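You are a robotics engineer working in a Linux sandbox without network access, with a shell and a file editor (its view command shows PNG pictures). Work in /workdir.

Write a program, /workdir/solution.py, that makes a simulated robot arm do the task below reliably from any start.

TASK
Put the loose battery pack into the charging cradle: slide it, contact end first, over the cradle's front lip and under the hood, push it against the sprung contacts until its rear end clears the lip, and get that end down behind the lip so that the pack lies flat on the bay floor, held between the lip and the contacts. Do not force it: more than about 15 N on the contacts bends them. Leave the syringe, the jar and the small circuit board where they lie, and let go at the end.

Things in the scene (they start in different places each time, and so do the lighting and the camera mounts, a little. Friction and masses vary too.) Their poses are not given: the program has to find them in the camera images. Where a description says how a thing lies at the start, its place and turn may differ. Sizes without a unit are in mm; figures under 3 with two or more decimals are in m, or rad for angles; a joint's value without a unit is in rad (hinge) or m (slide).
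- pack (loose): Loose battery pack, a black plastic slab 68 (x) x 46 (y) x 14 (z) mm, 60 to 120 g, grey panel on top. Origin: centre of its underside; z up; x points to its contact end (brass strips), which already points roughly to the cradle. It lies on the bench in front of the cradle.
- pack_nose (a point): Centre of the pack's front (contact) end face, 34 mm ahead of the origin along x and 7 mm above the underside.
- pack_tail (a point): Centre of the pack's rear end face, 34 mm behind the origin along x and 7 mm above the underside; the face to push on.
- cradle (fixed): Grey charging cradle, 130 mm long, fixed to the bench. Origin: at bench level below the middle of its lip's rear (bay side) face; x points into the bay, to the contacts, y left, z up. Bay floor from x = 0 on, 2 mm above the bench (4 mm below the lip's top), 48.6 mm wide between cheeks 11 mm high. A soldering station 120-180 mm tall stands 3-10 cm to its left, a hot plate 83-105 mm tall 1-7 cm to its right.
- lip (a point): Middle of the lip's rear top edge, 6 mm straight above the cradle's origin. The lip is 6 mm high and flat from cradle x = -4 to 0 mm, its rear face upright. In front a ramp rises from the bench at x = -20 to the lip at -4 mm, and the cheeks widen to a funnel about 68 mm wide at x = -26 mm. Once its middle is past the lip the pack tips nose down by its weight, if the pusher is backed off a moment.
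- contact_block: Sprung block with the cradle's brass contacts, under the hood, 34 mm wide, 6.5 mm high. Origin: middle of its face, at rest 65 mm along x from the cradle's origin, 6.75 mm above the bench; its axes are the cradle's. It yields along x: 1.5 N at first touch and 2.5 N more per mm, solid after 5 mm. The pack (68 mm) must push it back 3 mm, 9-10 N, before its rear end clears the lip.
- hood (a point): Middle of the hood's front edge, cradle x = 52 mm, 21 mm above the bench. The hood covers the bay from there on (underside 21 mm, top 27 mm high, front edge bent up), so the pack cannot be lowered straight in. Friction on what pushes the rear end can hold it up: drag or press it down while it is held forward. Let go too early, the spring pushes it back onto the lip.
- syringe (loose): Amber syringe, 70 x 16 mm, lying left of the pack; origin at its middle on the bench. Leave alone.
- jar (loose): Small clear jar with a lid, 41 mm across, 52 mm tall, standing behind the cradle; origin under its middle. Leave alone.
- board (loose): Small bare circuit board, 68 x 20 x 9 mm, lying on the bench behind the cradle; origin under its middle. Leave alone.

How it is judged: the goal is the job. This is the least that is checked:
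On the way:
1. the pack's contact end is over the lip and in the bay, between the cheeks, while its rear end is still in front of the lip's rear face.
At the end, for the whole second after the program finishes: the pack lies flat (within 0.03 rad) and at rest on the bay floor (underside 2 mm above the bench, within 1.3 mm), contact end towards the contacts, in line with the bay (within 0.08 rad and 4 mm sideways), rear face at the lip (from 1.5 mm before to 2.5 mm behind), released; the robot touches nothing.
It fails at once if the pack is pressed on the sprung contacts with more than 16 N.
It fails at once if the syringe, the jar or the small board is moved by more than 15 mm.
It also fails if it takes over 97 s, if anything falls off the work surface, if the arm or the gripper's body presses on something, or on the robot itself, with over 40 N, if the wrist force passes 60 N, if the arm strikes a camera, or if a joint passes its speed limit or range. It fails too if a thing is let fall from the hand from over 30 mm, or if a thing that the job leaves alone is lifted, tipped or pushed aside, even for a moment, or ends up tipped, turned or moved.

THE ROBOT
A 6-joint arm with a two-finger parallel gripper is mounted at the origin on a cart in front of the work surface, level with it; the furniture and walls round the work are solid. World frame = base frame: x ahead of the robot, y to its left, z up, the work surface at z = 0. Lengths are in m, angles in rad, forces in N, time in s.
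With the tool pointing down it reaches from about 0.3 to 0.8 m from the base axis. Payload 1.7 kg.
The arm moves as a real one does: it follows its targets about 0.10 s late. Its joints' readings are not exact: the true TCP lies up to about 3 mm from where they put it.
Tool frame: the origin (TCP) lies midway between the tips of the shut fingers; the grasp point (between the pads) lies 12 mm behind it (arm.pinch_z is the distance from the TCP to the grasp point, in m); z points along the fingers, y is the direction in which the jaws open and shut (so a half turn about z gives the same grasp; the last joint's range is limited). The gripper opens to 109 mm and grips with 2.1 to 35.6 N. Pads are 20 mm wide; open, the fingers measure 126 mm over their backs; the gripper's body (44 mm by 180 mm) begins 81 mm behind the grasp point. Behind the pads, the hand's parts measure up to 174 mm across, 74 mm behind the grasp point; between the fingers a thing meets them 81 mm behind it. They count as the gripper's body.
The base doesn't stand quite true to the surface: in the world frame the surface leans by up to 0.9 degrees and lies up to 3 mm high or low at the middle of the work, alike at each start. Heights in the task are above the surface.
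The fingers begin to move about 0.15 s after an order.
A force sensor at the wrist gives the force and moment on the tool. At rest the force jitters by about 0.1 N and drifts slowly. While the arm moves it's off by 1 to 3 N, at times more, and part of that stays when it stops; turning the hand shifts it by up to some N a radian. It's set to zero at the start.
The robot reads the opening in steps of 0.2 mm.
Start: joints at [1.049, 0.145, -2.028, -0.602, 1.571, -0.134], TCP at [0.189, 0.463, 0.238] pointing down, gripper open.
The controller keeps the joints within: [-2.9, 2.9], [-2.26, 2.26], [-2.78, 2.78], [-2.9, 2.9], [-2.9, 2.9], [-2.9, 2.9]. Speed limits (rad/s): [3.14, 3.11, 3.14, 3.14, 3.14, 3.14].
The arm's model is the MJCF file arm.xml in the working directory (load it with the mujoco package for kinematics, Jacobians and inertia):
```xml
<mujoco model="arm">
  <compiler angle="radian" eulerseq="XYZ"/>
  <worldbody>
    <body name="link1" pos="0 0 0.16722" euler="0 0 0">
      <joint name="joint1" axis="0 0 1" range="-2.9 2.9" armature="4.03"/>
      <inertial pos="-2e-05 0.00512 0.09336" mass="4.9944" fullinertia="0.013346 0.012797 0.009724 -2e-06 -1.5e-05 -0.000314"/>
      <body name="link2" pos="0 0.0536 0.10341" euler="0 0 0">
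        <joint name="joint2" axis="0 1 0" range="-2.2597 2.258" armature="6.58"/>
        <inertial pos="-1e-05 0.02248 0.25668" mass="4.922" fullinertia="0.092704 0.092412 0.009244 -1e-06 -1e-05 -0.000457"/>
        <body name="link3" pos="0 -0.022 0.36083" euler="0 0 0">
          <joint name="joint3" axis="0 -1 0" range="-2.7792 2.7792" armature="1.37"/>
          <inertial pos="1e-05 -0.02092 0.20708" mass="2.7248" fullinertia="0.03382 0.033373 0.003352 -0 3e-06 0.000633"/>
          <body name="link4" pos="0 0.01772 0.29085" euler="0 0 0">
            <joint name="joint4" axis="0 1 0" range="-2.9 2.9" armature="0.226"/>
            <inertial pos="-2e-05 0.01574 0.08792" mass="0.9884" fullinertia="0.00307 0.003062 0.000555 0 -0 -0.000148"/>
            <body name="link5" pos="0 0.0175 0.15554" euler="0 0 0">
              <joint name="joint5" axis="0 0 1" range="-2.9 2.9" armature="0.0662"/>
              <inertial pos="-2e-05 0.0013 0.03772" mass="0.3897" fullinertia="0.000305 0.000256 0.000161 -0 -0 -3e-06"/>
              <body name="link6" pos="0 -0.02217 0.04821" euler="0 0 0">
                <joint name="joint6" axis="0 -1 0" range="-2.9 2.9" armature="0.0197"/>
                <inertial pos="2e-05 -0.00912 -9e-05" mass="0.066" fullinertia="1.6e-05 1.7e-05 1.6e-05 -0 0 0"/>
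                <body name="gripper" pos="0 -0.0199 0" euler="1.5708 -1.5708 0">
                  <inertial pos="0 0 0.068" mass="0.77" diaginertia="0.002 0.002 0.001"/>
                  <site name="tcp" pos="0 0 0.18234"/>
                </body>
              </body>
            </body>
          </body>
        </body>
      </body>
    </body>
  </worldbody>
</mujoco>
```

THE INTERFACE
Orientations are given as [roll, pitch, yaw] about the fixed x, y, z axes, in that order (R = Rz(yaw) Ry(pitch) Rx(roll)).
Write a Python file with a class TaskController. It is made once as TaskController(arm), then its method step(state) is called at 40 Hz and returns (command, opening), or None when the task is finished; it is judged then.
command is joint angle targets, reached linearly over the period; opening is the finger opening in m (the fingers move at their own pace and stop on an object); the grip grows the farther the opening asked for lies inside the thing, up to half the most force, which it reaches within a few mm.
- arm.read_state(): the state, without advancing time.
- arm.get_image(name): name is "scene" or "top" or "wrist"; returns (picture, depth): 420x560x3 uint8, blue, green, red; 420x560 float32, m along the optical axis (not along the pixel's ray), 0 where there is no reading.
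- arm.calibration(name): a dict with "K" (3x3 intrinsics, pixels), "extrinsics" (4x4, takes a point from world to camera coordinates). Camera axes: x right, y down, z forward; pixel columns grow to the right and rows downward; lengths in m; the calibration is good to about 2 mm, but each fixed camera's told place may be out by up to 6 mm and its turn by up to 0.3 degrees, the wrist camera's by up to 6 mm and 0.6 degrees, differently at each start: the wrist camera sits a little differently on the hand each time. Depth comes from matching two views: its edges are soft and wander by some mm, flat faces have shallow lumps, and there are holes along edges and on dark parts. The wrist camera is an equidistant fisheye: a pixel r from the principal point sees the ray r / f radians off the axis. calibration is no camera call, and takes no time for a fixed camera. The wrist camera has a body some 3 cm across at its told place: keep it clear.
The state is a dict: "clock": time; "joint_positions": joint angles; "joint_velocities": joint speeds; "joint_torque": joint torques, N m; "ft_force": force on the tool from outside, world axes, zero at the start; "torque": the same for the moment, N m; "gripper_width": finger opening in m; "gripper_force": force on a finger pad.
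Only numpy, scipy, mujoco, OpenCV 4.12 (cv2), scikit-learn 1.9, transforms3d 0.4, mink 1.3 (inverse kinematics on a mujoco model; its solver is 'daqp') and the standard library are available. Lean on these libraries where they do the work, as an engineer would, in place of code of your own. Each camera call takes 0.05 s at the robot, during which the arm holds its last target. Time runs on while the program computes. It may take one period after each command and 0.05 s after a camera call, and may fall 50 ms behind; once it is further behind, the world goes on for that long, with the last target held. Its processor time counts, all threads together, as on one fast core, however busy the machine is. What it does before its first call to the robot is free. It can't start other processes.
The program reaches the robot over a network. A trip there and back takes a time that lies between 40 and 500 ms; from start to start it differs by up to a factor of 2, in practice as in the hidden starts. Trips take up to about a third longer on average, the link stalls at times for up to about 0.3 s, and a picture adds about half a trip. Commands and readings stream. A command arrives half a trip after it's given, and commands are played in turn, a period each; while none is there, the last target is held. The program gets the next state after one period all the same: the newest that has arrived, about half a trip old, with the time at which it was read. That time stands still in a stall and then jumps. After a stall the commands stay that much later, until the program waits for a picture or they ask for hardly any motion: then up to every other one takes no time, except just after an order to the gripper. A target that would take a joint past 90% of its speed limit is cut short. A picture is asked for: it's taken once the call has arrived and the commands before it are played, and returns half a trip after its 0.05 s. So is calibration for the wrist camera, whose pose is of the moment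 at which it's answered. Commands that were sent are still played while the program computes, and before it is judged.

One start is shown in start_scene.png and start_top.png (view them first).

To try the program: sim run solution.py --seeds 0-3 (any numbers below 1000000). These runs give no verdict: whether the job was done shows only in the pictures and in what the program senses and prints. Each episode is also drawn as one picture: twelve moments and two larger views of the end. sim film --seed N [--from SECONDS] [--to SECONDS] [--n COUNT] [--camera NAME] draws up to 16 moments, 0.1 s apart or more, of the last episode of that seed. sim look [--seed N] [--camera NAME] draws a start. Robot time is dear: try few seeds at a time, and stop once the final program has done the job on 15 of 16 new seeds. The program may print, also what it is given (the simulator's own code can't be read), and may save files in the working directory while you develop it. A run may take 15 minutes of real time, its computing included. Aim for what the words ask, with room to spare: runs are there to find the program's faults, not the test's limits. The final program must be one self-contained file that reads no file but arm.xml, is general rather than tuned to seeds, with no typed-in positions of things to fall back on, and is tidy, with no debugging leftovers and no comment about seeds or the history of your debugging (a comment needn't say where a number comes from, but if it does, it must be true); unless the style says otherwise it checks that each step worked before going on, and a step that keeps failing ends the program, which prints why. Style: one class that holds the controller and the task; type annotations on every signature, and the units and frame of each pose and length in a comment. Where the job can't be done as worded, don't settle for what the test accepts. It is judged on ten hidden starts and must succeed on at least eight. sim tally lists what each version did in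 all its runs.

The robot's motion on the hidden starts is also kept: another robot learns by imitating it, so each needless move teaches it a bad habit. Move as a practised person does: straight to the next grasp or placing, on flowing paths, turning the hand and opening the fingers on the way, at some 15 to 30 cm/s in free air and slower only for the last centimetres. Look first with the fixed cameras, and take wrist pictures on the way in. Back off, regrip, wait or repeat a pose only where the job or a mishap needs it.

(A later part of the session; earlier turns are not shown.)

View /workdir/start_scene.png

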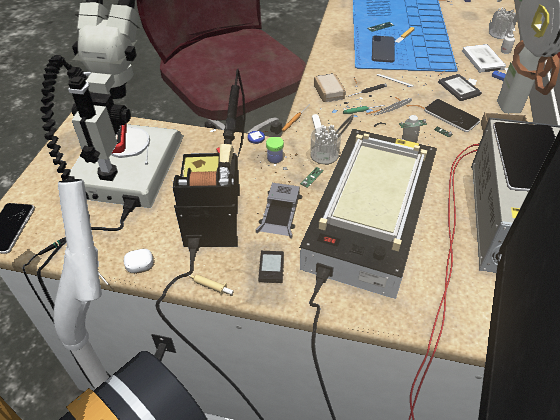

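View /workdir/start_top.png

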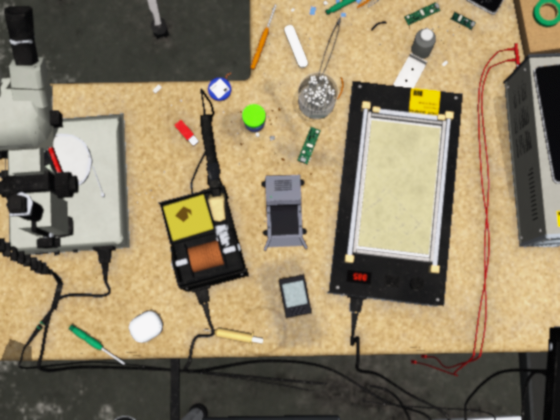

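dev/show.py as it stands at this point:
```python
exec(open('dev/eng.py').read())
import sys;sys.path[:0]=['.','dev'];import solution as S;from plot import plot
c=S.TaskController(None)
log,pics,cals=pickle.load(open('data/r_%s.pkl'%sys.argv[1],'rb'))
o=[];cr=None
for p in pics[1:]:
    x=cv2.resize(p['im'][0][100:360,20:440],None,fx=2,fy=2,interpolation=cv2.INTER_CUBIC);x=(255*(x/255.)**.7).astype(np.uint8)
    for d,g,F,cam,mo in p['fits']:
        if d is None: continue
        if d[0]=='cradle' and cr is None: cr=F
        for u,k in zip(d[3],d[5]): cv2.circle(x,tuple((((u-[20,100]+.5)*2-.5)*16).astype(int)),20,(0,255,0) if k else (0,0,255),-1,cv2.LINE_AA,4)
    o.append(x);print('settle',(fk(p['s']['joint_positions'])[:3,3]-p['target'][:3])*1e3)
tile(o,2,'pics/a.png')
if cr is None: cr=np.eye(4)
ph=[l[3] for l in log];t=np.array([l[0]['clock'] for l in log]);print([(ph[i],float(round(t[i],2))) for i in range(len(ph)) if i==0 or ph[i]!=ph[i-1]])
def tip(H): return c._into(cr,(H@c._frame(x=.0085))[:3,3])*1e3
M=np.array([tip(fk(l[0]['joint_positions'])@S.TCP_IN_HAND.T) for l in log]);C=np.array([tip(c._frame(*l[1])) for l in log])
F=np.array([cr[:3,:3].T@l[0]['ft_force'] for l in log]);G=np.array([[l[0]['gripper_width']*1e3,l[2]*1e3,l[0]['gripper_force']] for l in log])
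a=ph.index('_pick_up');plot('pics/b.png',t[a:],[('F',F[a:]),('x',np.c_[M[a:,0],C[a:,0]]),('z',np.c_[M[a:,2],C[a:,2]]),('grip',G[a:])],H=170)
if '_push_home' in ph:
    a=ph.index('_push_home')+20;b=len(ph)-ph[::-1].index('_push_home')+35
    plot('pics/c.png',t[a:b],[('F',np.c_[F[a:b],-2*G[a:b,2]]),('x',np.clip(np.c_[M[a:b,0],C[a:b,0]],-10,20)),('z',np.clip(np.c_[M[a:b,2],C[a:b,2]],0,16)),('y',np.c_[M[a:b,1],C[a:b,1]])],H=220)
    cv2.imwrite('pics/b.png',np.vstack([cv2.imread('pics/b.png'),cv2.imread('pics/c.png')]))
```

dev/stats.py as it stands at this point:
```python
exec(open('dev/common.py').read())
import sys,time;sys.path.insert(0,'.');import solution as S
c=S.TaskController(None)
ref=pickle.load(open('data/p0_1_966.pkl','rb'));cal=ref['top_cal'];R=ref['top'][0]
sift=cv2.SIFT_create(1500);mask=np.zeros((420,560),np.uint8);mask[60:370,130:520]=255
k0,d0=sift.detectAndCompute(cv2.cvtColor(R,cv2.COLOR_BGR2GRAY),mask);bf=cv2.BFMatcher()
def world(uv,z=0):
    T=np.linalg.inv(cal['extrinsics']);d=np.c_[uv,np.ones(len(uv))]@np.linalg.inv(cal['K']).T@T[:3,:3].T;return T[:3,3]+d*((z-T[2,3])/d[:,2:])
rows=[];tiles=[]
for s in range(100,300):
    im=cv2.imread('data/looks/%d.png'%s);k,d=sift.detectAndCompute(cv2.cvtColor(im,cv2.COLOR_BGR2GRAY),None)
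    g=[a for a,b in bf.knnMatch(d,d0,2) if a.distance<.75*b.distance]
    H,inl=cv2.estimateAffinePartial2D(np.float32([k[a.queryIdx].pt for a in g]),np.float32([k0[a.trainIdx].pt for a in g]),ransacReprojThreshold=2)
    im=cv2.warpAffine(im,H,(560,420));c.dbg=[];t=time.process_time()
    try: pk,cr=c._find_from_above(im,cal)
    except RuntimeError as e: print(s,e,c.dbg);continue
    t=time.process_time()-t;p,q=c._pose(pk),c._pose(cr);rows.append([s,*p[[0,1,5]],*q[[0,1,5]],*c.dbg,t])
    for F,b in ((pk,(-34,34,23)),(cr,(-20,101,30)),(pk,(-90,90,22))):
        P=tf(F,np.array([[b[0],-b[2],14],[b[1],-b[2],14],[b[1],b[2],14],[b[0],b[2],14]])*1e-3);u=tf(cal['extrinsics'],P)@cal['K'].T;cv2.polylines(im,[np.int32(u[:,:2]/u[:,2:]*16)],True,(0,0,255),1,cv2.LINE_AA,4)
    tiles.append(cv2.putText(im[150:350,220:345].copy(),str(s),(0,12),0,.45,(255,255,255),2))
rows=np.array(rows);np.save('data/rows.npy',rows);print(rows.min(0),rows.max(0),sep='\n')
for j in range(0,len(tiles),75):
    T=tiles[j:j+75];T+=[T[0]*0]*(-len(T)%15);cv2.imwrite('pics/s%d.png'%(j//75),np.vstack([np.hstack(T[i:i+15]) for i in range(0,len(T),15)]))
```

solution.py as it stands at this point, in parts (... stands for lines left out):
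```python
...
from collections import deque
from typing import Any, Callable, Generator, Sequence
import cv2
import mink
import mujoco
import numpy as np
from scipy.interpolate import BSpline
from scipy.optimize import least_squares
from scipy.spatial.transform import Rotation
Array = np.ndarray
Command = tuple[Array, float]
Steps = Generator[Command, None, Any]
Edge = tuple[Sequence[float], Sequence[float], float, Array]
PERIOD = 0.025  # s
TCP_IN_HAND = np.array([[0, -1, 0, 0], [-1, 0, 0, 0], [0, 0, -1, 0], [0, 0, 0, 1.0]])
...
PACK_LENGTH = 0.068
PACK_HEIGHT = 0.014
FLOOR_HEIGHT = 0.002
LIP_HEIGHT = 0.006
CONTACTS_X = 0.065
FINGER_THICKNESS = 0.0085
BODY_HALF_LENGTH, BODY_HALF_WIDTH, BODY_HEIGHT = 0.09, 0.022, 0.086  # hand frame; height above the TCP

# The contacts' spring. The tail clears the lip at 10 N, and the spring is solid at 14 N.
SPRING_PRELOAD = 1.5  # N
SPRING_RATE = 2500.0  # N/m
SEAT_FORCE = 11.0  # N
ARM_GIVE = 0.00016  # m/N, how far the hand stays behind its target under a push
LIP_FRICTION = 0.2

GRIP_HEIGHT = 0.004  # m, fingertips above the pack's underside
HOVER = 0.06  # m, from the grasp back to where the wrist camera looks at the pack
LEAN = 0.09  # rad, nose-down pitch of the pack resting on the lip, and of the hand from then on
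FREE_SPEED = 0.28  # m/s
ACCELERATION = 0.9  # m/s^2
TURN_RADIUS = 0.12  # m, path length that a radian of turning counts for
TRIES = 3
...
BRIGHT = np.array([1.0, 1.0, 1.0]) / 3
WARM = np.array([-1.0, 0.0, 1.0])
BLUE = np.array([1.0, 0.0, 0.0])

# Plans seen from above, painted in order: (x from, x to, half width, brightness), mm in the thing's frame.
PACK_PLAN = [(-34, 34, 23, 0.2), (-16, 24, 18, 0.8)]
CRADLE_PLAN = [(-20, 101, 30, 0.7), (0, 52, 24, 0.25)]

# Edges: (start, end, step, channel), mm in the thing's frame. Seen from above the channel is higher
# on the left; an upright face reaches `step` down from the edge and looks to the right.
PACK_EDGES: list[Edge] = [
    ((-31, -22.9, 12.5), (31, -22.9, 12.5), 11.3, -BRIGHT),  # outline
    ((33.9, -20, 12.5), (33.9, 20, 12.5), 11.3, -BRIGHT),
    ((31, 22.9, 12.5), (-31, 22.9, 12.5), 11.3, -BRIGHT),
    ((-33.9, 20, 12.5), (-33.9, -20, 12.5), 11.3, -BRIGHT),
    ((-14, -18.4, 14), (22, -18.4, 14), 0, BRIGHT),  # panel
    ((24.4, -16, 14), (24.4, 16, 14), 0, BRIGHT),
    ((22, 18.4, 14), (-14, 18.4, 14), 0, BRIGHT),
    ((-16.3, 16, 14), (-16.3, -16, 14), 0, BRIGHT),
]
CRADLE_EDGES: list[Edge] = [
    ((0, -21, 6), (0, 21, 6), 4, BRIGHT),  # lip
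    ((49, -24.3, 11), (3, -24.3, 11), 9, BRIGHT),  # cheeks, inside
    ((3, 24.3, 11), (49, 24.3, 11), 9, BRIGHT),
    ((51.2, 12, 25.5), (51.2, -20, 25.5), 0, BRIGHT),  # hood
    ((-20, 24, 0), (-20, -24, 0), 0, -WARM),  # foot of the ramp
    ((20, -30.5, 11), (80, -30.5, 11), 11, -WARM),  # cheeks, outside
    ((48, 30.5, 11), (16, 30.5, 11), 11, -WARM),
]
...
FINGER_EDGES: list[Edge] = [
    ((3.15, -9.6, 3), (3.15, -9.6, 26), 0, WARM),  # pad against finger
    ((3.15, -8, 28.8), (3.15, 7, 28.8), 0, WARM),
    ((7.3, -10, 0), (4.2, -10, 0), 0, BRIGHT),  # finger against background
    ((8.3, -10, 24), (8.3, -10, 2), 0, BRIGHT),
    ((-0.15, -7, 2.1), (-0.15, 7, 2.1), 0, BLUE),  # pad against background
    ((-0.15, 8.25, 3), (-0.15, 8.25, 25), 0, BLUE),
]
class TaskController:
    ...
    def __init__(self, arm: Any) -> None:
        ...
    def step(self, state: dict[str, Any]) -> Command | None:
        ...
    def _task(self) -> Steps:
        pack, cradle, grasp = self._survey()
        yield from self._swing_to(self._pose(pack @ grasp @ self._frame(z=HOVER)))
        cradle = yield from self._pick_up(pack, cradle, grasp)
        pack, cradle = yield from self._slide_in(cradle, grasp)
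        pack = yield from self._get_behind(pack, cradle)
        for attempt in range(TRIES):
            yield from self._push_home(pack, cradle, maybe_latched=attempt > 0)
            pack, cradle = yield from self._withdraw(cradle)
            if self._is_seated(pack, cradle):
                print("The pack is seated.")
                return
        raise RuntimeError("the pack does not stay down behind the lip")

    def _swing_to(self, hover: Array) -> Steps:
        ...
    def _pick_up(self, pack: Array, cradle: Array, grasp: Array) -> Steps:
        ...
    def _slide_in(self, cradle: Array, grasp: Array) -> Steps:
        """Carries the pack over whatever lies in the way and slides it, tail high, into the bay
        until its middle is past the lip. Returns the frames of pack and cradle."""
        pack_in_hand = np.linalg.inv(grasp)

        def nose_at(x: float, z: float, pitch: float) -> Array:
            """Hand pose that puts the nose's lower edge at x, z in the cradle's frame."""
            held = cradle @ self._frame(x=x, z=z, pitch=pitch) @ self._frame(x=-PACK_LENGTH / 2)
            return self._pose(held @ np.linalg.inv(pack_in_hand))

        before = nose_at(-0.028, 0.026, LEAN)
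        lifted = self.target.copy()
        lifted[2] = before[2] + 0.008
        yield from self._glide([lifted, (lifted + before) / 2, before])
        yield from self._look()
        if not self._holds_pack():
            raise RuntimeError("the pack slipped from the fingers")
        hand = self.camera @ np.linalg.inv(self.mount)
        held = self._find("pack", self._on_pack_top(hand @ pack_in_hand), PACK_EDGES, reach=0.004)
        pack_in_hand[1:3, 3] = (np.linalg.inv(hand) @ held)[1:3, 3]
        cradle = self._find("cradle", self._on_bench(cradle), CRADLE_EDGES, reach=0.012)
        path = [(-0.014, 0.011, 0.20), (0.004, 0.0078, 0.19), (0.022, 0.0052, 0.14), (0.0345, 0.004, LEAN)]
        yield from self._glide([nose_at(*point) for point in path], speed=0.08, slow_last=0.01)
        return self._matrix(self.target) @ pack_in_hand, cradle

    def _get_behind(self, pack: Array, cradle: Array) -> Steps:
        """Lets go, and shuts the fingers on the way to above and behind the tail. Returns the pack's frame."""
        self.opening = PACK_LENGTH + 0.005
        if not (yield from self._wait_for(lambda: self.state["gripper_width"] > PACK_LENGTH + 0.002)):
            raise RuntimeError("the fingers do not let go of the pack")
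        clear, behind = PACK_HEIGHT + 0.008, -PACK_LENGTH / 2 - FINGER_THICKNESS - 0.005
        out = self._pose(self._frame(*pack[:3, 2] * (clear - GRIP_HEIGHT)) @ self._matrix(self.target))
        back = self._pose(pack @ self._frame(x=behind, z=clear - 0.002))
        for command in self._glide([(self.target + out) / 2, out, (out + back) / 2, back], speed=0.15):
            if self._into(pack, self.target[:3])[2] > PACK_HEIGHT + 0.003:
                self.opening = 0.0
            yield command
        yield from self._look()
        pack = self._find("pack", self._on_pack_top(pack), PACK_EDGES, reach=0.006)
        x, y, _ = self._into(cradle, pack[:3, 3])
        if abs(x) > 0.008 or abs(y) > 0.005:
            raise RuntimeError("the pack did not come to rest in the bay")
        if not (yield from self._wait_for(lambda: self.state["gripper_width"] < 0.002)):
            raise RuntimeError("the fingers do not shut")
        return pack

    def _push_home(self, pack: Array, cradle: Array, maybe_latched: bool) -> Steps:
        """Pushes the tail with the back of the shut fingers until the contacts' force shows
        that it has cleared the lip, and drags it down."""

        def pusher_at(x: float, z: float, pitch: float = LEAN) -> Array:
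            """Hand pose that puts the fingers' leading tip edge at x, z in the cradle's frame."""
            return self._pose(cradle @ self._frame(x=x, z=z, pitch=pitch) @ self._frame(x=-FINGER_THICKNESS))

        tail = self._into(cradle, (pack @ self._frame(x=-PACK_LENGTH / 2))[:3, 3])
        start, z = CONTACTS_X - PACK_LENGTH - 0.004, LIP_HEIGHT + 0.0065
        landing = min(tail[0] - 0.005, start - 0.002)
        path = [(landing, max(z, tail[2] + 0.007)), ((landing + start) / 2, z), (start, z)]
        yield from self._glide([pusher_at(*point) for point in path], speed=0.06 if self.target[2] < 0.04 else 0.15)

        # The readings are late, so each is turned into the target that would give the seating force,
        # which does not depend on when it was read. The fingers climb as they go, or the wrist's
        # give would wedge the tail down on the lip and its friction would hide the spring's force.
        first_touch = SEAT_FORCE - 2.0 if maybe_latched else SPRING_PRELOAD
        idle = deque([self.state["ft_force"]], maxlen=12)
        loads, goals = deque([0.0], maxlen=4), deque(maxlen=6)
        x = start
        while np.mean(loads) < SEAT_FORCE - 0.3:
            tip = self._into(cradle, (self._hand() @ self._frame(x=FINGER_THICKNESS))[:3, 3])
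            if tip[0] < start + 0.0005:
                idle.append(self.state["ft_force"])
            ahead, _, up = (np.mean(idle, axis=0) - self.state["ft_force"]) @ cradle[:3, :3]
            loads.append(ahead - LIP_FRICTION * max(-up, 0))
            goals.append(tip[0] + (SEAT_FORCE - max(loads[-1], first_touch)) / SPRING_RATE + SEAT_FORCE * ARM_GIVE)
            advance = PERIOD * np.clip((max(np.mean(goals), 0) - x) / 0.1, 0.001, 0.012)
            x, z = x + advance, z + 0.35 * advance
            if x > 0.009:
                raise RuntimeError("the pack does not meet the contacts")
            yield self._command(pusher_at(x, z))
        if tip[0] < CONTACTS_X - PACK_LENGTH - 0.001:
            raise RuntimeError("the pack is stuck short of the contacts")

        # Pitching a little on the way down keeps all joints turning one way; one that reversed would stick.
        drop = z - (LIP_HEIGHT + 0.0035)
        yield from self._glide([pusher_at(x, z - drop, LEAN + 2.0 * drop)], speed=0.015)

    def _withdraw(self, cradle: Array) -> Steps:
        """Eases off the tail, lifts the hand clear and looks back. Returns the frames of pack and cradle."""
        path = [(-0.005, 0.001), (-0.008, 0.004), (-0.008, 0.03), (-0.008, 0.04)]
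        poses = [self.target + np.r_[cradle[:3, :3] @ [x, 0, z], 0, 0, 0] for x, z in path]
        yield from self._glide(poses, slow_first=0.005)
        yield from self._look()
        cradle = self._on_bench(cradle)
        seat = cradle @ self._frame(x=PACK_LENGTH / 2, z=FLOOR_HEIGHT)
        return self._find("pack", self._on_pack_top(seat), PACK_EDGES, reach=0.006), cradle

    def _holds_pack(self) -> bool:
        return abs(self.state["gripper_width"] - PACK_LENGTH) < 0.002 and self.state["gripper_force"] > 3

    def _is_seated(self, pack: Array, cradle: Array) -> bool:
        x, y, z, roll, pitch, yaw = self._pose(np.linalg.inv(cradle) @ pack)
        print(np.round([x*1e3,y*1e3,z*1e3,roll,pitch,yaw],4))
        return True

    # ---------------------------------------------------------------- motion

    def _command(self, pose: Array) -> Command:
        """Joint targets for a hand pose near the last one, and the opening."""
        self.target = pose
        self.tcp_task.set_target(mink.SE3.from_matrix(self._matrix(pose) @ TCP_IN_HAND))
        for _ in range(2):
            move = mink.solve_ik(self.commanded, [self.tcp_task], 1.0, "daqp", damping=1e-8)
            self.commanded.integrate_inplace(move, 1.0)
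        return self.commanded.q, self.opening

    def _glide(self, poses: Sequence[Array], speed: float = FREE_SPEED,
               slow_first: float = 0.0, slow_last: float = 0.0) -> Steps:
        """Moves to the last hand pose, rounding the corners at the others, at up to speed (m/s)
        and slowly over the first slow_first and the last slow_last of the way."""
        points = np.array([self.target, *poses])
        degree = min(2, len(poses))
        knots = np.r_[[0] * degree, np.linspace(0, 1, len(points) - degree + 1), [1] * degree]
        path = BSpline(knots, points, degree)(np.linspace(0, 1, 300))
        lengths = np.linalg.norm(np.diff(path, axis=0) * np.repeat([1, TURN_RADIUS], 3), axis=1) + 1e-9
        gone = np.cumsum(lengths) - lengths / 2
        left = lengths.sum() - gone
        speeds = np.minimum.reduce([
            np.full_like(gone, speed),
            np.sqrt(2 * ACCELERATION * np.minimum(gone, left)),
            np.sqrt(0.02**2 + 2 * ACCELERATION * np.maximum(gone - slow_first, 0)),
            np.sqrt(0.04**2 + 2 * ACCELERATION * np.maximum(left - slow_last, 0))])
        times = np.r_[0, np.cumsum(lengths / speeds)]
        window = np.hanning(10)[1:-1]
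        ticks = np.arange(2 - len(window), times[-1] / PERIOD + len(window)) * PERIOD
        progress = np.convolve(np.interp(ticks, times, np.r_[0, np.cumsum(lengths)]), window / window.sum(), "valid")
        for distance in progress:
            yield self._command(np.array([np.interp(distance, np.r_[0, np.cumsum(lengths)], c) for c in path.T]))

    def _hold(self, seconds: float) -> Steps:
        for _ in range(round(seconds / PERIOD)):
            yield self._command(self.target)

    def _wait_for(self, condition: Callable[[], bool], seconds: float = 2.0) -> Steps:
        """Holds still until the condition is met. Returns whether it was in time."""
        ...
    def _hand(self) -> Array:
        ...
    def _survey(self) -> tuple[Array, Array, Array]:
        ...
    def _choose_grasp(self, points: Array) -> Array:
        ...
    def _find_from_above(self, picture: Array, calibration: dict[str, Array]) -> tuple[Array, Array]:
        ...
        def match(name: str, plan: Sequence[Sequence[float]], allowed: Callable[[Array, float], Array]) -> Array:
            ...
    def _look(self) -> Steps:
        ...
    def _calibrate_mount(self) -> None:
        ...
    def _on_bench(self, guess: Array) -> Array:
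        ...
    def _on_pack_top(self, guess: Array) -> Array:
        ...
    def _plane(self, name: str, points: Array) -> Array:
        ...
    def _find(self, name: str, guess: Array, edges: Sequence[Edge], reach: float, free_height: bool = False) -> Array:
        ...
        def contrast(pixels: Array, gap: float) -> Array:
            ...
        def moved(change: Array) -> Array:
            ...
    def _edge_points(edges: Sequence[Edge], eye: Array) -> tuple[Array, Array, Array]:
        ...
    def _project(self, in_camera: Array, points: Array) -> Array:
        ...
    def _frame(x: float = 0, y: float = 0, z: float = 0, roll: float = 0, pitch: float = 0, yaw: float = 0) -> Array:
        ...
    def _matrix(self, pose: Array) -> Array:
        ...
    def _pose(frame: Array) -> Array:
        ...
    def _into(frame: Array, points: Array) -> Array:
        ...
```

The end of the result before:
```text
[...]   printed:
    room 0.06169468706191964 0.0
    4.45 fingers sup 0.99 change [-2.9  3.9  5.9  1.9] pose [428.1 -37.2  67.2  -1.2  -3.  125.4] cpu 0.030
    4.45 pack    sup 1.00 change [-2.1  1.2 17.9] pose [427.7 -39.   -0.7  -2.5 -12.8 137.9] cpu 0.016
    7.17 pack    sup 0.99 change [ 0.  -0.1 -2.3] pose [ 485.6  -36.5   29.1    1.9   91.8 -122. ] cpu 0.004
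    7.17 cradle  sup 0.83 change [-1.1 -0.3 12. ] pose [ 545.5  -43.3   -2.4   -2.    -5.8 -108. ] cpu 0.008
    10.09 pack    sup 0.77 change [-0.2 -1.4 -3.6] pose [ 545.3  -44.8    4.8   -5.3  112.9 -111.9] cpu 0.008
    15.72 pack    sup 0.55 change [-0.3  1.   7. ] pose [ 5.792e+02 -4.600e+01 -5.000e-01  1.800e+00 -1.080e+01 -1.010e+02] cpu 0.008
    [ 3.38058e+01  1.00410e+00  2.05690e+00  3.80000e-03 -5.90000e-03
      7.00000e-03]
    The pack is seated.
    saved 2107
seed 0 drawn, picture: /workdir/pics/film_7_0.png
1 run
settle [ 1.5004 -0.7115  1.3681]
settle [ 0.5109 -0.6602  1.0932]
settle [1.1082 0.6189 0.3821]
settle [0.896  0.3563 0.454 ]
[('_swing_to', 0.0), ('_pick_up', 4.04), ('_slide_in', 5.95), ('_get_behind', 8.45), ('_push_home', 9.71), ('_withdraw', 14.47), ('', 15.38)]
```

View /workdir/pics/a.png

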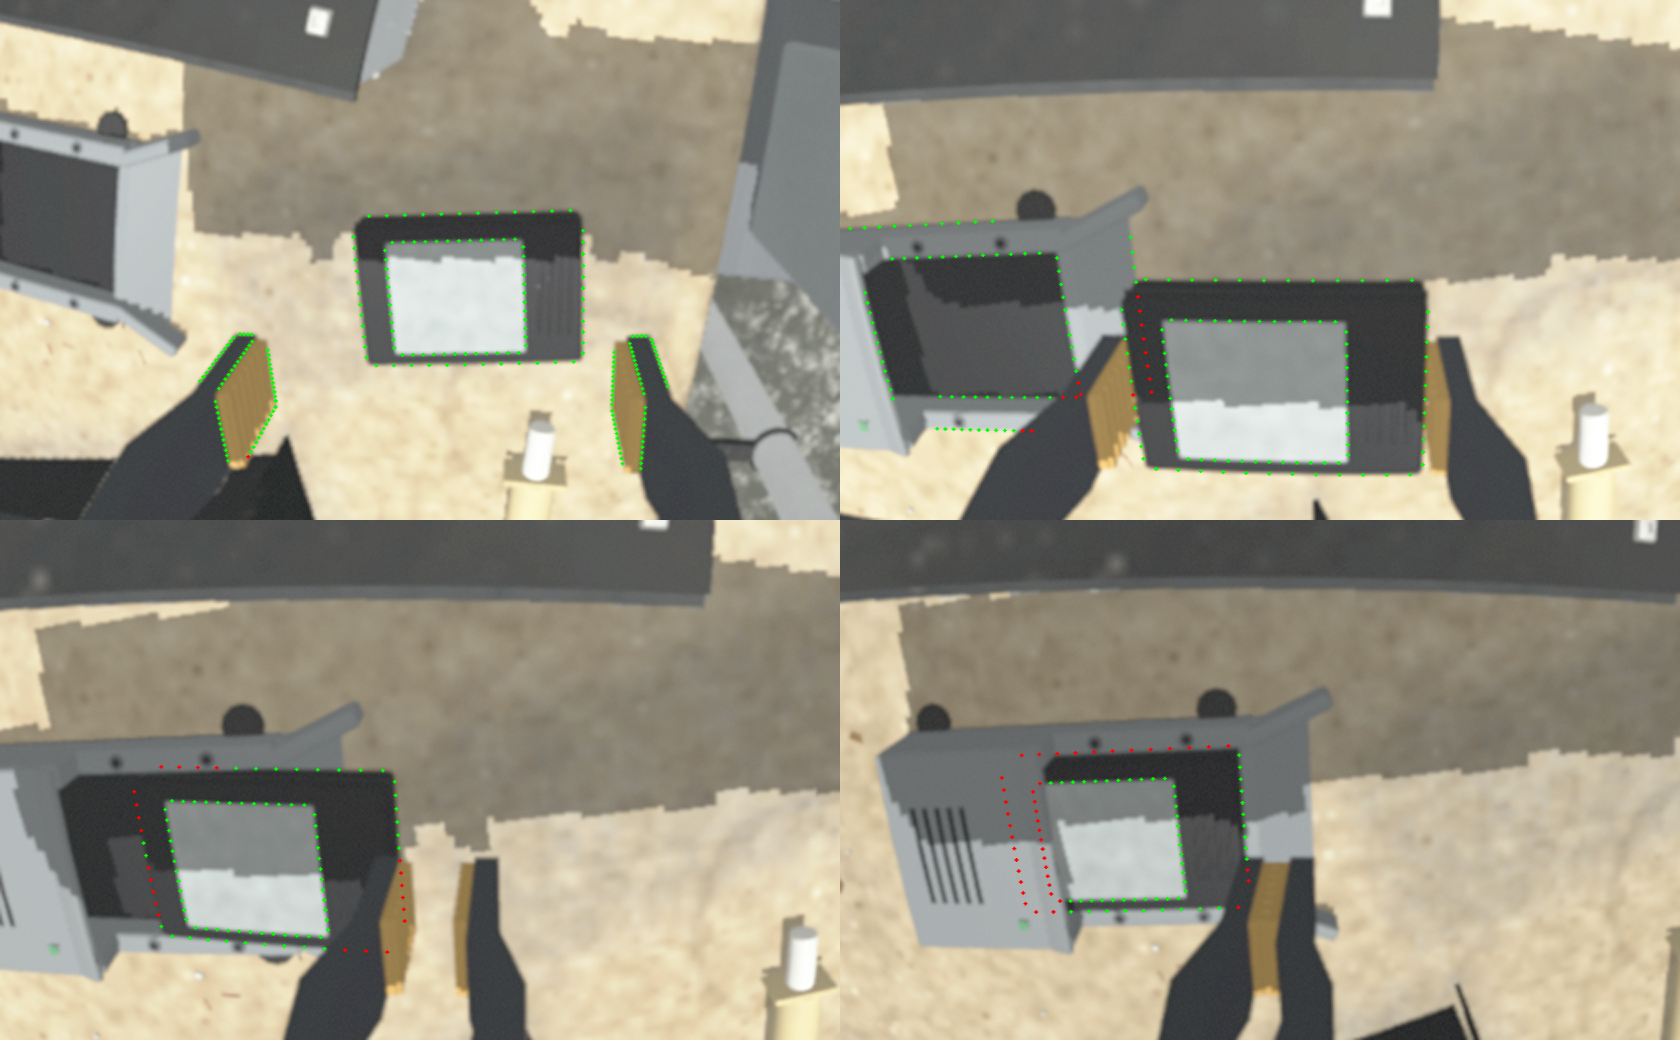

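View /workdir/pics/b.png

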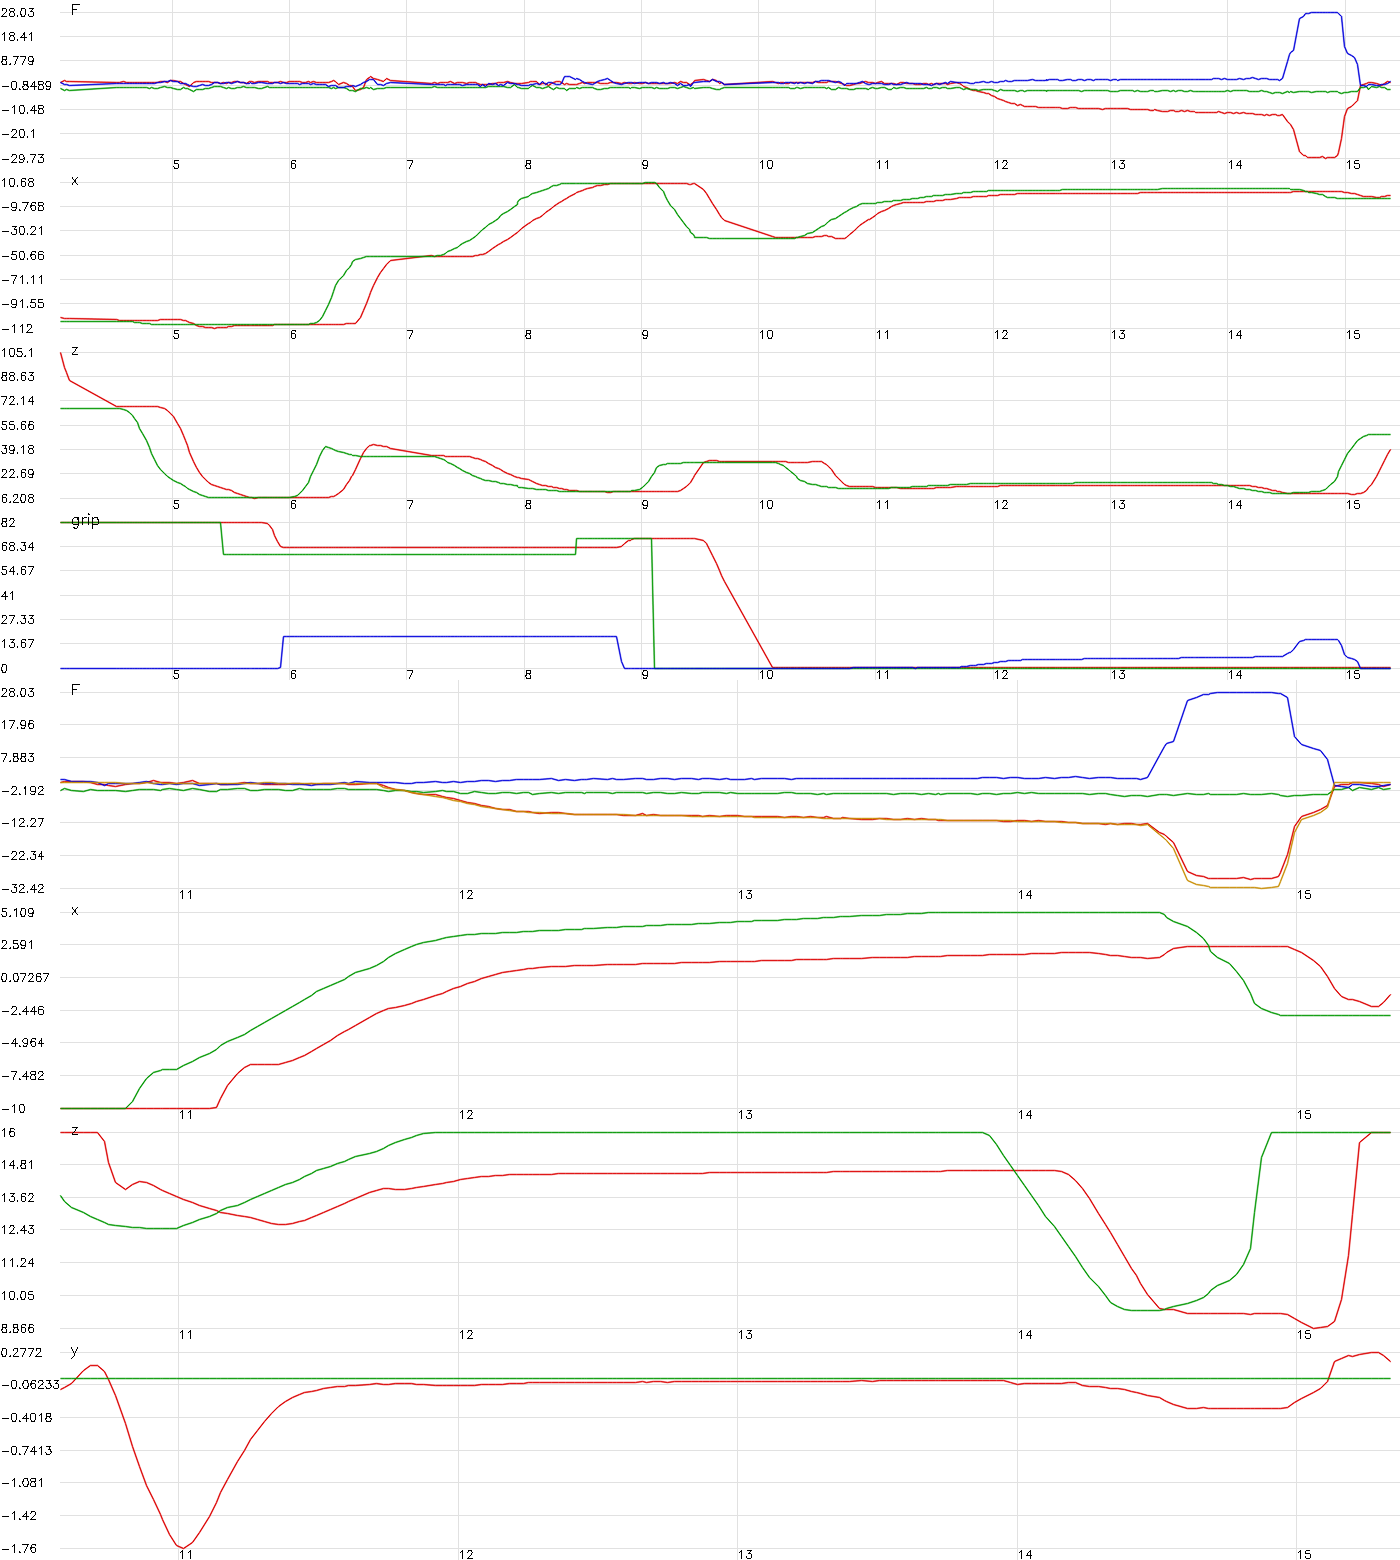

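```bash
cd /workdir; python - <<'E'
s=open('solution.py').read()
def rep(a,b):
    global s
    assert s.count(a)==1,a
    s=s.replace(a,b)
def between(a,b,new):
    global s
    i=s.index(a);j=s.index(b,i);s=s[:i]+new+s[j:]
rep("ARM_GIVE = 0.00016","ARM_GIVE = 0.00024")
rep('''            yield from self._push_home(pack, cradle, maybe_latched=attempt > 0)
            pack, cradle = yield from self._withdraw(cradle)
            if self._is_seated(pack, cradle):
                print("The pack is seated.")
                return
''','''            drop = yield from self._push_home(pack, cradle, maybe_latched=attempt > 0)
            yield from self._drag_down(cradle, drop)
            pack, cradle = yield from self._inspect(cradle)
            if self._is_seated(pack, cradle):
                return
''')
between("    def _push_home","    def _holds_pack",'''    def _push_home(self, pack: Array, cradle: Array, maybe_latched: bool) -> Steps:
        """Pushes the tail with the back of the shut fingers until the contacts' force shows that it
        has cleared the lip. Returns the tail's height above the bay floor."""

        def pusher_at(x: float, z: float) -> Array:
            """Hand pose that puts the fingers' leading tip edge at x, z in the cradle's frame."""
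            return self._pose(cradle @ self._frame(x=x, z=z, pitch=LEAN) @ self._frame(x=-FINGER_THICKNESS))

        tail = self._into(cradle, (pack @ self._frame(x=-PACK_LENGTH / 2))[:3, 3])
        touch_x = CONTACTS_X - PACK_LENGTH
        start, z = touch_x - 0.004, LIP_HEIGHT + 0.0065
        landing = min(tail[0] - 0.005, start - 0.002)
        path = [(landing, max(z, tail[2] + 0.007)), ((landing + start) / 2, z), (start, z)]
        yield from self._glide([pusher_at(*point) for point in path], speed=0.07)

        # The readings are late, so each is turned into the target that would give the seating force,
        # which does not depend on when it was read. The fingers climb as they go, or the wrist's
        # give would wedge the tail down on the lip and its friction would hide the spring's force.
        first_touch = SEAT_FORCE - 2.0 if maybe_latched else SPRING_PRELOAD
        idle = deque([self.state["ft_force"]], maxlen=12)
        loads, goals = deque([0.0], maxlen=4), deque(maxlen=6)
        x, touch_z = start, z
        while np.mean(loads) < SEAT_FORCE - 0.3:
            tip = self._into(cradle, (self._hand() @ self._frame(x=FINGER_THICKNESS))[:3, 3])
            if tip[0] < start + 0.0005:
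                idle.append(self.state["ft_force"])
            ahead, _, up = (np.mean(idle, axis=0) - self.state["ft_force"]) @ cradle[:3, :3]
            loads.append(ahead - LIP_FRICTION * max(-up, 0))
            if loads[-1] < SPRING_PRELOAD:
                touch_z = tip[2]
            goals.append(tip[0] + (SEAT_FORCE - max(loads[-1], first_touch)) / SPRING_RATE + SEAT_FORCE * ARM_GIVE)
            advance = PERIOD * np.clip((max(np.mean(goals), 0.001) - x) / 0.1, 0.001, 0.012)
            x, z = x + advance, z + 0.35 * advance
            if x > 0.011:
                raise RuntimeError("the pack does not meet the contacts")
            yield self._command(pusher_at(x, z))
        if tip[0] < touch_x:
            raise RuntimeError("the pack is stuck short of the contacts")
        tail_z = np.clip(tail[2], FLOOR_HEIGHT, LIP_HEIGHT) + np.clip(tip[2] - touch_z, 0, 0.002)
        print('drop',tail_z - FLOOR_HEIGHT,tip)
        return tail_z - FLOOR_HEIGHT

    def _drag_down(self, cradle: Array, drop: float) -> Steps:
        """Drags the tail down by drop with the fingers' friction, eases off and lifts the hand clear.

        Once the tail is on the floor, going on straight down would drive the yielding wrist forward
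        and the pack into the contacts, so the end of the stroke slants back. Pitching a little in
        the straight part keeps all joints turning one way; one that reversed would stick."""
        straight = max(drop - 0.0006, 0.0005)
        tip = self._matrix(self.target) @ self._frame(x=FINGER_THICKNESS)
        tip[:3, :3] = tip[:3, :3] @ self._frame(pitch=2.0 * straight)[:3, :3]
        low = self._pose(tip @ self._frame(x=-FINGER_THICKNESS))
        path = [(0, 0), (-0.0007, -0.0008), (-0.0022, -0.0025), (-0.005, -0.003), (-0.008, -0.003),
                (-0.008, 0.005), (-0.008, 0.04)]
        poses = [low + np.r_[cradle[:3, :3] @ [x, 0, z - straight], 0, 0, 0] for x, z in path]
        yield from self._glide([0.2 * self.target + 0.8 * poses[0], *poses], slow_first=straight + 0.007)

    def _inspect(self, cradle: Array) -> Steps:
        """Looks at the pack in the bay. Returns the frames of pack and cradle."""
        yield from self._look()
        cradle = self._on_bench(cradle)
        seat = cradle @ self._frame(x=PACK_LENGTH / 2, z=FLOOR_HEIGHT)
        return self._find("pack", self._on_pack_top(seat), PACK_EDGES_IN_BAY, reach=0.006), cradle

''')
rep('self._on_pack_top(pack), PACK_EDGES,','self._on_pack_top(pack), PACK_EDGES_IN_BAY,')
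between("PACK_EDGES: list","CRADLE_EDGES",'''PACK_EDGES_IN_BAY: list[Edge] = [
    ((-33.9, 20, 12.5), (-33.9, -20, 12.5), 11.3, -BRIGHT),  # tail
    ((-16.3, 16, 14), (-16.3, -16, 14), 0, BRIGHT),  # panel, rear and sides
    ((-14, -18.4, 14), (17, -18.4, 14), 0, BRIGHT),
    ((17, 18.4, 14), (-14, 18.4, 14), 0, BRIGHT),
]
PACK_EDGES: list[Edge] = PACK_EDGES_IN_BAY + [
    ((24.4, -16, 14), (24.4, 16, 14), 0, BRIGHT),  # panel, front
    ((33.9, -20, 12.5), (33.9, 20, 12.5), 11.3, -BRIGHT),  # nose and sides
    ((-31, -22.9, 12.5), (31, -22.9, 12.5), 11.3, -BRIGHT),
    ((31, 22.9, 12.5), (-31, 22.9, 12.5), 11.3, -BRIGHT),
]
''')
between("        lengths = np.linalg.norm(np.diff","    def _hold(",'''        moves = np.diff(path, axis=0) * np.repeat([1, TURN_RADIUS], 3)
        lengths = np.linalg.norm(moves, axis=1) + 1e-9
        marks = np.r_[0, np.cumsum(lengths)]
        gone = marks[1:] - lengths / 2
        left = marks[-1] - gone
        curvature = np.linalg.norm(np.gradient(moves / lengths[:, None], axis=0), axis=1) / lengths
        limits = np.minimum.reduce([
            np.where(gone < slow_first, 0.015, np.where(left < slow_last, 0.04, speed)) ** 2,
            ACCELERATION / (curvature + 1e-6),
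            2 * ACCELERATION * np.minimum(gone, left)])  # of the squared speed
        speeds = np.sqrt((limits + 2 * ACCELERATION * np.abs(gone - gone[:, None])).min(axis=1))
        times = np.r_[0, np.cumsum(lengths / speeds)]
        window = np.hanning(8)[1:-1]  # rounds off the changes of acceleration
        ticks = np.arange(2 - len(window), times[-1] / PERIOD + len(window)) * PERIOD
        for distance in np.convolve(np.interp(ticks, times, marks), window / window.sum(), "valid"):
            yield self._command(np.array([np.interp(distance, marks, column) for column in path.T]))

''')
between("        print(np.round([x*1e3","    # ------",'''        seated = (abs(x - PACK_LENGTH / 2) < 0.004 and abs(y) < 0.004 and abs(z - FLOOR_HEIGHT) < 0.001
                  and max(abs(roll), abs(pitch)) < 0.02 and abs(yaw) < 0.06)
        print(f"Pack {'seated' if seated else 'not seated'}: tail {1000 * (x - PACK_LENGTH / 2):.1f} mm past the lip, "
              f"underside {1000 * z:.1f} mm above the bench, pitch {pitch:.3f} rad, roll {roll:.3f} rad.")
        return seated

''')
open('solution.py','w').write(s)
E
sed -i "s/::-1\].index('_push_home')+35/::-1].index('_push_home')+60/; s/np.clip(np.c_\[M\[a:b,2\],C\[a:b,2\]\],0,16)/np.clip(np.c_[M[a:b,2],C[a:b,2]],0,18)/" dev/show.py
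sim run dev/run.py --seeds 0 | tee /tmp/o; python dev/show.py $(grep saved /tmp/o | awk '{print $2}')
```

View /workdir/pics/b.png

```text
seed 0: ran (15.81 s, 0.28 s of it while the program computed)
  peaks (forces smoothed over 0.04 s; joint_speed as a share of its limit): {'wrist_N': 16.83, 'joint_speed': 0.44}
  printed:
    room 0.06169468706191964 0.0
    4.50 fingers sup 0.99 change [-2.9  3.9  5.9  1.9] pose [428.1 -37.2  67.1  -1.1  -2.8 125.5] cpu 0.037
    4.50 pack    sup 1.00 change [-2.1  1.2 18. ] pose [427.8 -39.1  -0.7  -2.7 -12.6 138. ] cpu 0.016
    7.29 pack    sup 1.00 change [ 0.  -0.1 -2.4] pose [ 485.6  -36.6   29.     4.5   89.9 -122.2] cpu 0.008
    7.29 cradle  sup 0.82 change [-1.8 -0.2 10.9] pose [ 544.7  -43.2   -3.2   -1.7   -3.3 -109.1] cpu 0.008
    10.16 pack    sup 0.90 change [ 1.5 -1.9 -1.4] pose [ 546.4  -45.3    5.6   -1.4  108.6 -110.7] cpu 0.008
    drop 0.004624414404096193 [ 2.23124399e-03 -4.50377718e-05  1.48953454e-02]
    14.42 pack    sup 0.96 change [1.4 0.8 7.9] pose [ 5.800e+02 -4.620e+01  1.000e-01  5.000e-01 -7.400e+00 -1.012e+02] cpu 0.008
    Pack seated: tail 1.4 mm past the lip, underside 2.1 mm above the bench, pitch -0.001 rad, roll 0.002 rad.
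    saved 2107
seed 0 drawn, picture: /workdir/pics/film_8_0.png
1 run
settle [ 1.4876 -0.6761  1.2658]
settle [ 0.4873 -0.7174  0.9852]
settle [0.8776 0.7657 0.6999]
settle [1.0127 0.1208 0.8221]
[('_swing_to', 0.0), ('_pick_up', 4.1), ('_slide_in', 5.96), ('_get_behind', 8.5), ('_push_home', 9.74), ('_drag_down', 12.69), ('_inspect', 13.99), ('', 14.07)]
```

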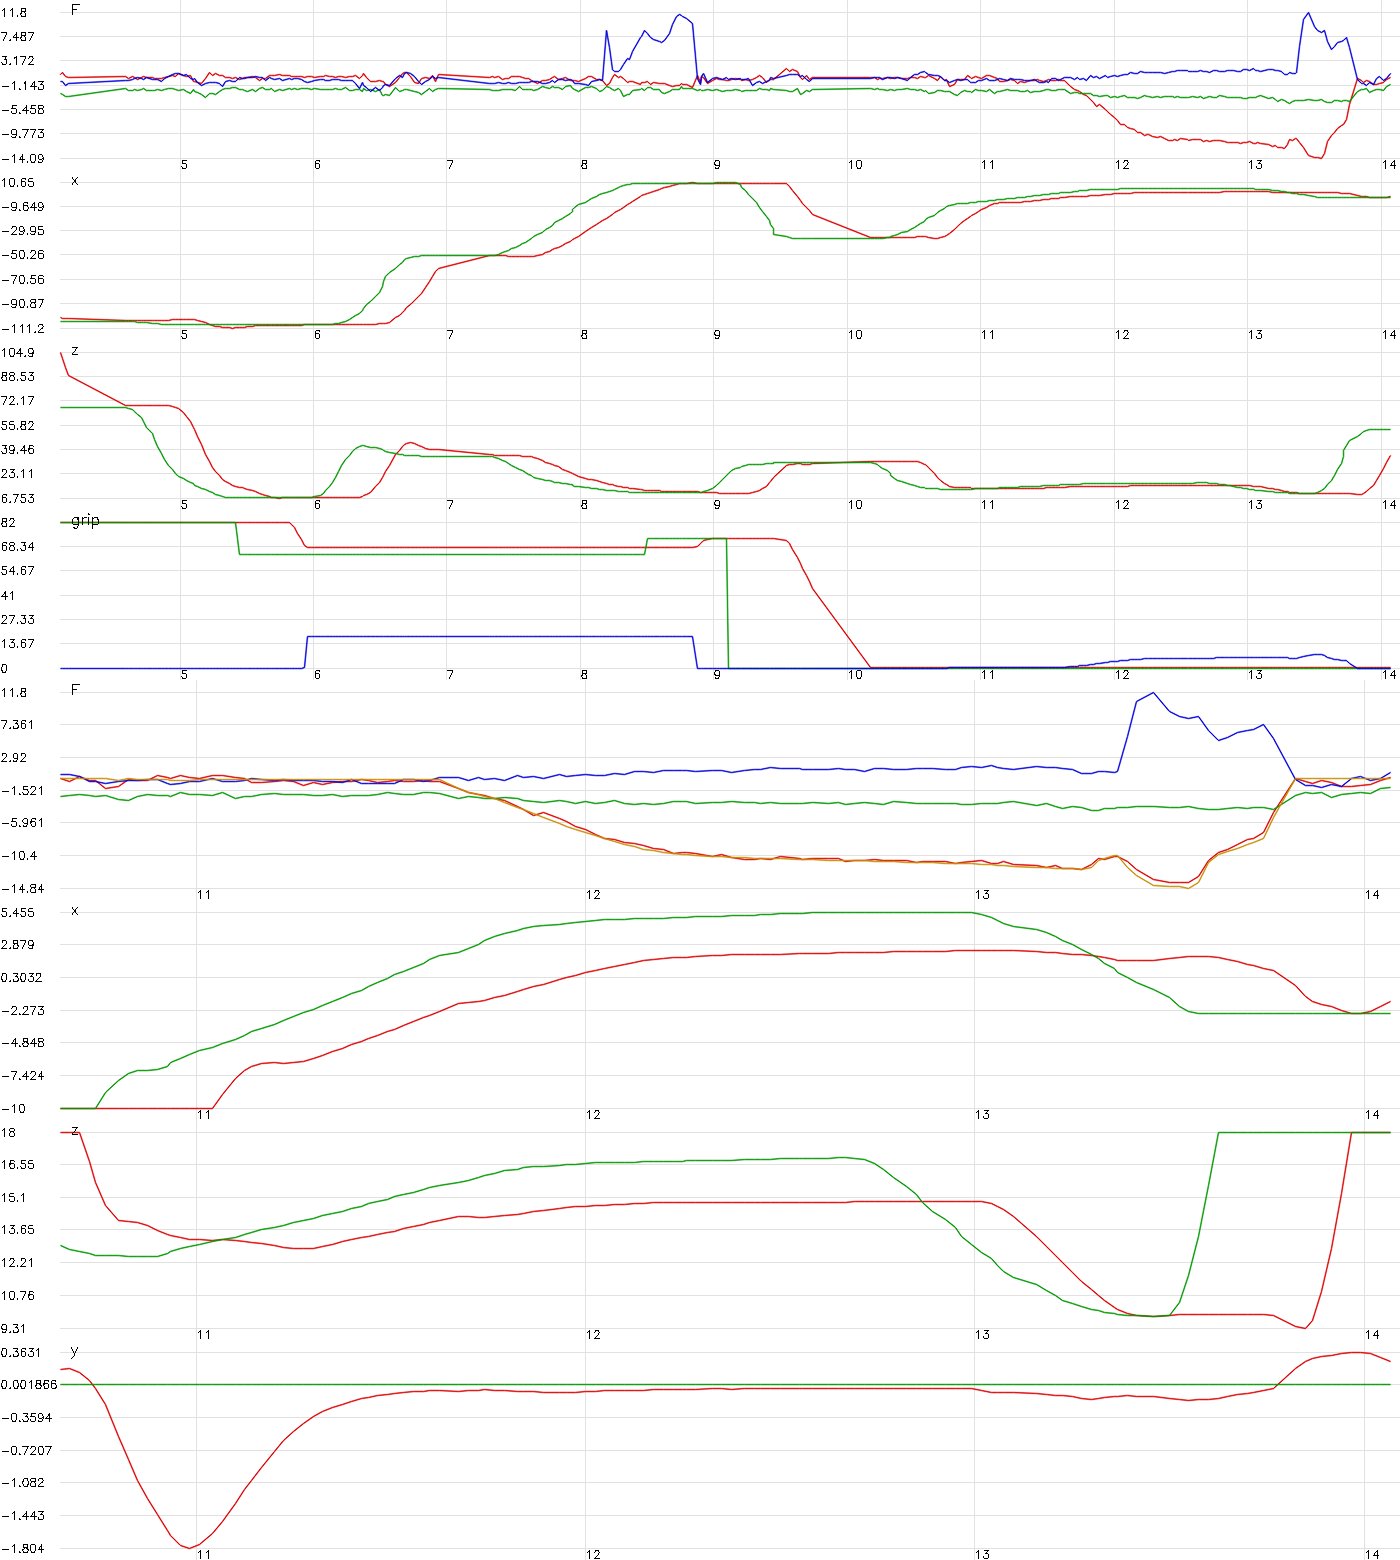

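```bash
cd /workdir; sed -i 's/path = \[(-0.014, 0.011, 0.20), (0.004, 0.0078, 0.19), (0.022, 0.0052, 0.14), (0.0345, 0.004, LEAN)\]/path = [(-0.014, 0.0115, 0.20), (0.004, 0.009, 0.19), (0.022, 0.0065, 0.14), (0.0345, 0.005, LEAN)]/' solution.py
cat > dev/summ.py <<'E'
exec(open('dev/common.py').read())
import sys,re;sys.path[:0]=['.','dev'];import solution as S
c=S.TaskController(None)
txt=open(sys.argv[1]).read()
for seed,k in zip(re.findall(r'seed (\d+): ',txt),re.findall(r'saved (\d+)',txt)):
    log,pics,cals=pickle.load(open('data/r_%s.pkl'%k,'rb'))
    fits=[(d[0],d[1],F) for p in pics[1:] for d,g,F,cam,mo in p['fits'] if d]
    cr=[F for n,s,F in fits if n=='cradle']
    if not cr or cr[0] is None: print(seed,k,'early',[(n,s) for n,s,F in fits]);continue
    cr=cr[0];ph=np.array([l[3] for l in log]);t=np.array([l[0]['clock'] for l in log])
    M=np.array([c._into(cr,(fk(l[0]['joint_positions'])@S.TCP_IN_HAND.T@c._frame(x=.0085))[:3,3])*1e3 for l in log])
    F=np.array([cr[:3,:3].T@l[0]['ft_force'] for l in log]);G=np.array([l[0]['gripper_force'] for l in log])
    out='%s %s T%.1f sup %s'%(seed,k,t[-1],' '.join('%.2f'%s for n,s,_ in fits))
    for name in ('_pick_up','_slide_in','_get_behind'):
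        i=np.nonzero(ph==name)[0]
        if len(i): i=i[5:] if name=='_pick_up' else i; b=np.median(F[ph=='_slide_in'],0);out+=' %s %s'%(name[1:5],np.abs(F[i]-b).max(0).round(0).astype(int))
    if '_drag_down' in ph:
        i0=np.argmax(ph=='_push_home');i1=np.argmax(ph=='_drag_down');j=i0+np.argmax((G[i0:]>.75)&(M[i0:,0]>-8));b=F[j-14:j-4].mean(0);L=F-b
        e=i1+np.argmax(ph[i1:]=='_inspect');top=i1+np.argmax(M[i1:e,2]<M[i1,2]-1);bot=top+np.argmax(L[top:e,2]>4)
        p3=[F for n,s,F in fits if n=='pack'][2]
        out+='\n    p3 %s touch %s | top: d %.1f Fx %.1f Fz %.1f 2G %.1f | drag dxmax %.1f Fx max %.1f, at bottom Fx %.1f dz %.1f Fzmax %.1f Fy %.1f zmin %.1f'%((c._pose(np.linalg.inv(cr)@p3)[:5]*1e3).round(1),M[j].round(1),M[top,0]-M[j,0],-L[top-1:top+2,0].mean(),L[top,2],2*G[top],M[top:e,0].max()-M[top,0],-L[top:e,0].min(),-L[bot-1,0],M[top-4,2]-M[bot,2],L[top:e,2].max(),abs(L[j:e,1]).max(),M[top:e,2].min())
    print(out)
E
sim run dev/run.py --seeds 2,159,205,211 > /tmp/o; grep -v "sup " /tmp/o; python dev/summ.py /tmp/o
```

```text
seed 2: ran (15.92 s, 0.28 s of it while the program computed)
  peaks (forces smoothed over 0.04 s; joint_speed as a share of its limit): {'wrist_N': 14.86, 'joint_speed': 0.45}
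  printed:
    room 0.03548413712388575 0.0
    drop 0.004034339335879515 [ 2.28534596e-03 -1.27261987e-05  1.43798967e-02]
    Pack seated: tail 0.5 mm past the lip, underside 2.0 mm above the bench, pitch -0.000 rad, roll 0.004 rad.
    saved 4062
seed 159: ran (8.11 s, 0.28 s of it while the program computed)
  peaks (forces smoothed over 0.04 s; joint_speed as a share of its limit): {'wrist_N': 1.95, 'joint_speed': 0.45}
  printed:
    room -0.014894598828425813 0.35
    Stopped: the wrist camera does not show the cradle where expected
    saved 7545
seed 205: ran (15.23 s, 0.27 s of it while the program computed)
  peaks (forces smoothed over 0.04 s; joint_speed as a share of its limit): {'wrist_N': 14.39, 'joint_speed': 0.38}
  printed:
    room 0.07810816990891006 0.0
    drop 0.004061763781670618 [0.00204295 0.00013385 0.01437362]
    Pack seated: tail 0.7 mm past the lip, underside 2.0 mm above the bench, pitch -0.005 rad, roll 0.003 rad.
    saved 2621
seed 211: ran (8.99 s, 0.28 s of it while the program computed)
  peaks (forces smoothed over 0.04 s; joint_speed as a share of its limit): {'wrist_N': 42.36, 'joint_speed': 0.42}
  printed:
    room -0.0034293486269101753 0.3153712134614167
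    Stopped: the pack slipped from the fingers
    saved 23990
seed 2 drawn, picture: /workdir/pics/film_12_2.png
seed 159 drawn, picture: /workdir/pics/film_12_159.png
seed 205 drawn, picture: /workdir/pics/film_12_205.png
seed 211 drawn, picture: /workdir/pics/film_12_211.png
4 run
2 4062 T14.2 sup 0.86 1.00 0.67 0.82 0.88 0.94 pick [1 1 2] slid [5 6 2] get_ [2 2 2]
    p3 [-0.7 -1.4  6.2 -0.1 13.5] touch [-1.5 -0.1 14.3] | top: d 4.0 Fx 11.8 Fz 1.5 2G 12.1 | drag dxmax 0.0 Fx max 14.0, at bottom Fx 9.7 dz 4.2 Fzmax 8.6 Fy 1.9 zmin 8.9
159 7545 early [('fingers', np.float64(0.640625)), ('pack', np.float64(1.0)), ('pack', np.float64(0.7916666666666666)), ('cradle', np.float64(0.32142857142857145))]
205 2621 T13.6 sup 1.00 1.00 0.84 0.71 0.92 0.96 pick [1 1 2] slid [2 1 2] get_ [1 1 2]
    p3 [-0.3 -1.2  6.3 -5.6 24.4] touch [-1.8 -0.  14.3] | top: d 3.9 Fx 11.6 Fz 1.9 2G 12.1 | drag dxmax 0.0 Fx max 12.9, at bottom Fx 9.6 dz 4.0 Fzmax 8.3 Fy 2.7 zmin 8.6
211 23990 early [('fingers', np.float64(0.640625)), ('pack', np.float64(0.9895833333333334))]
```

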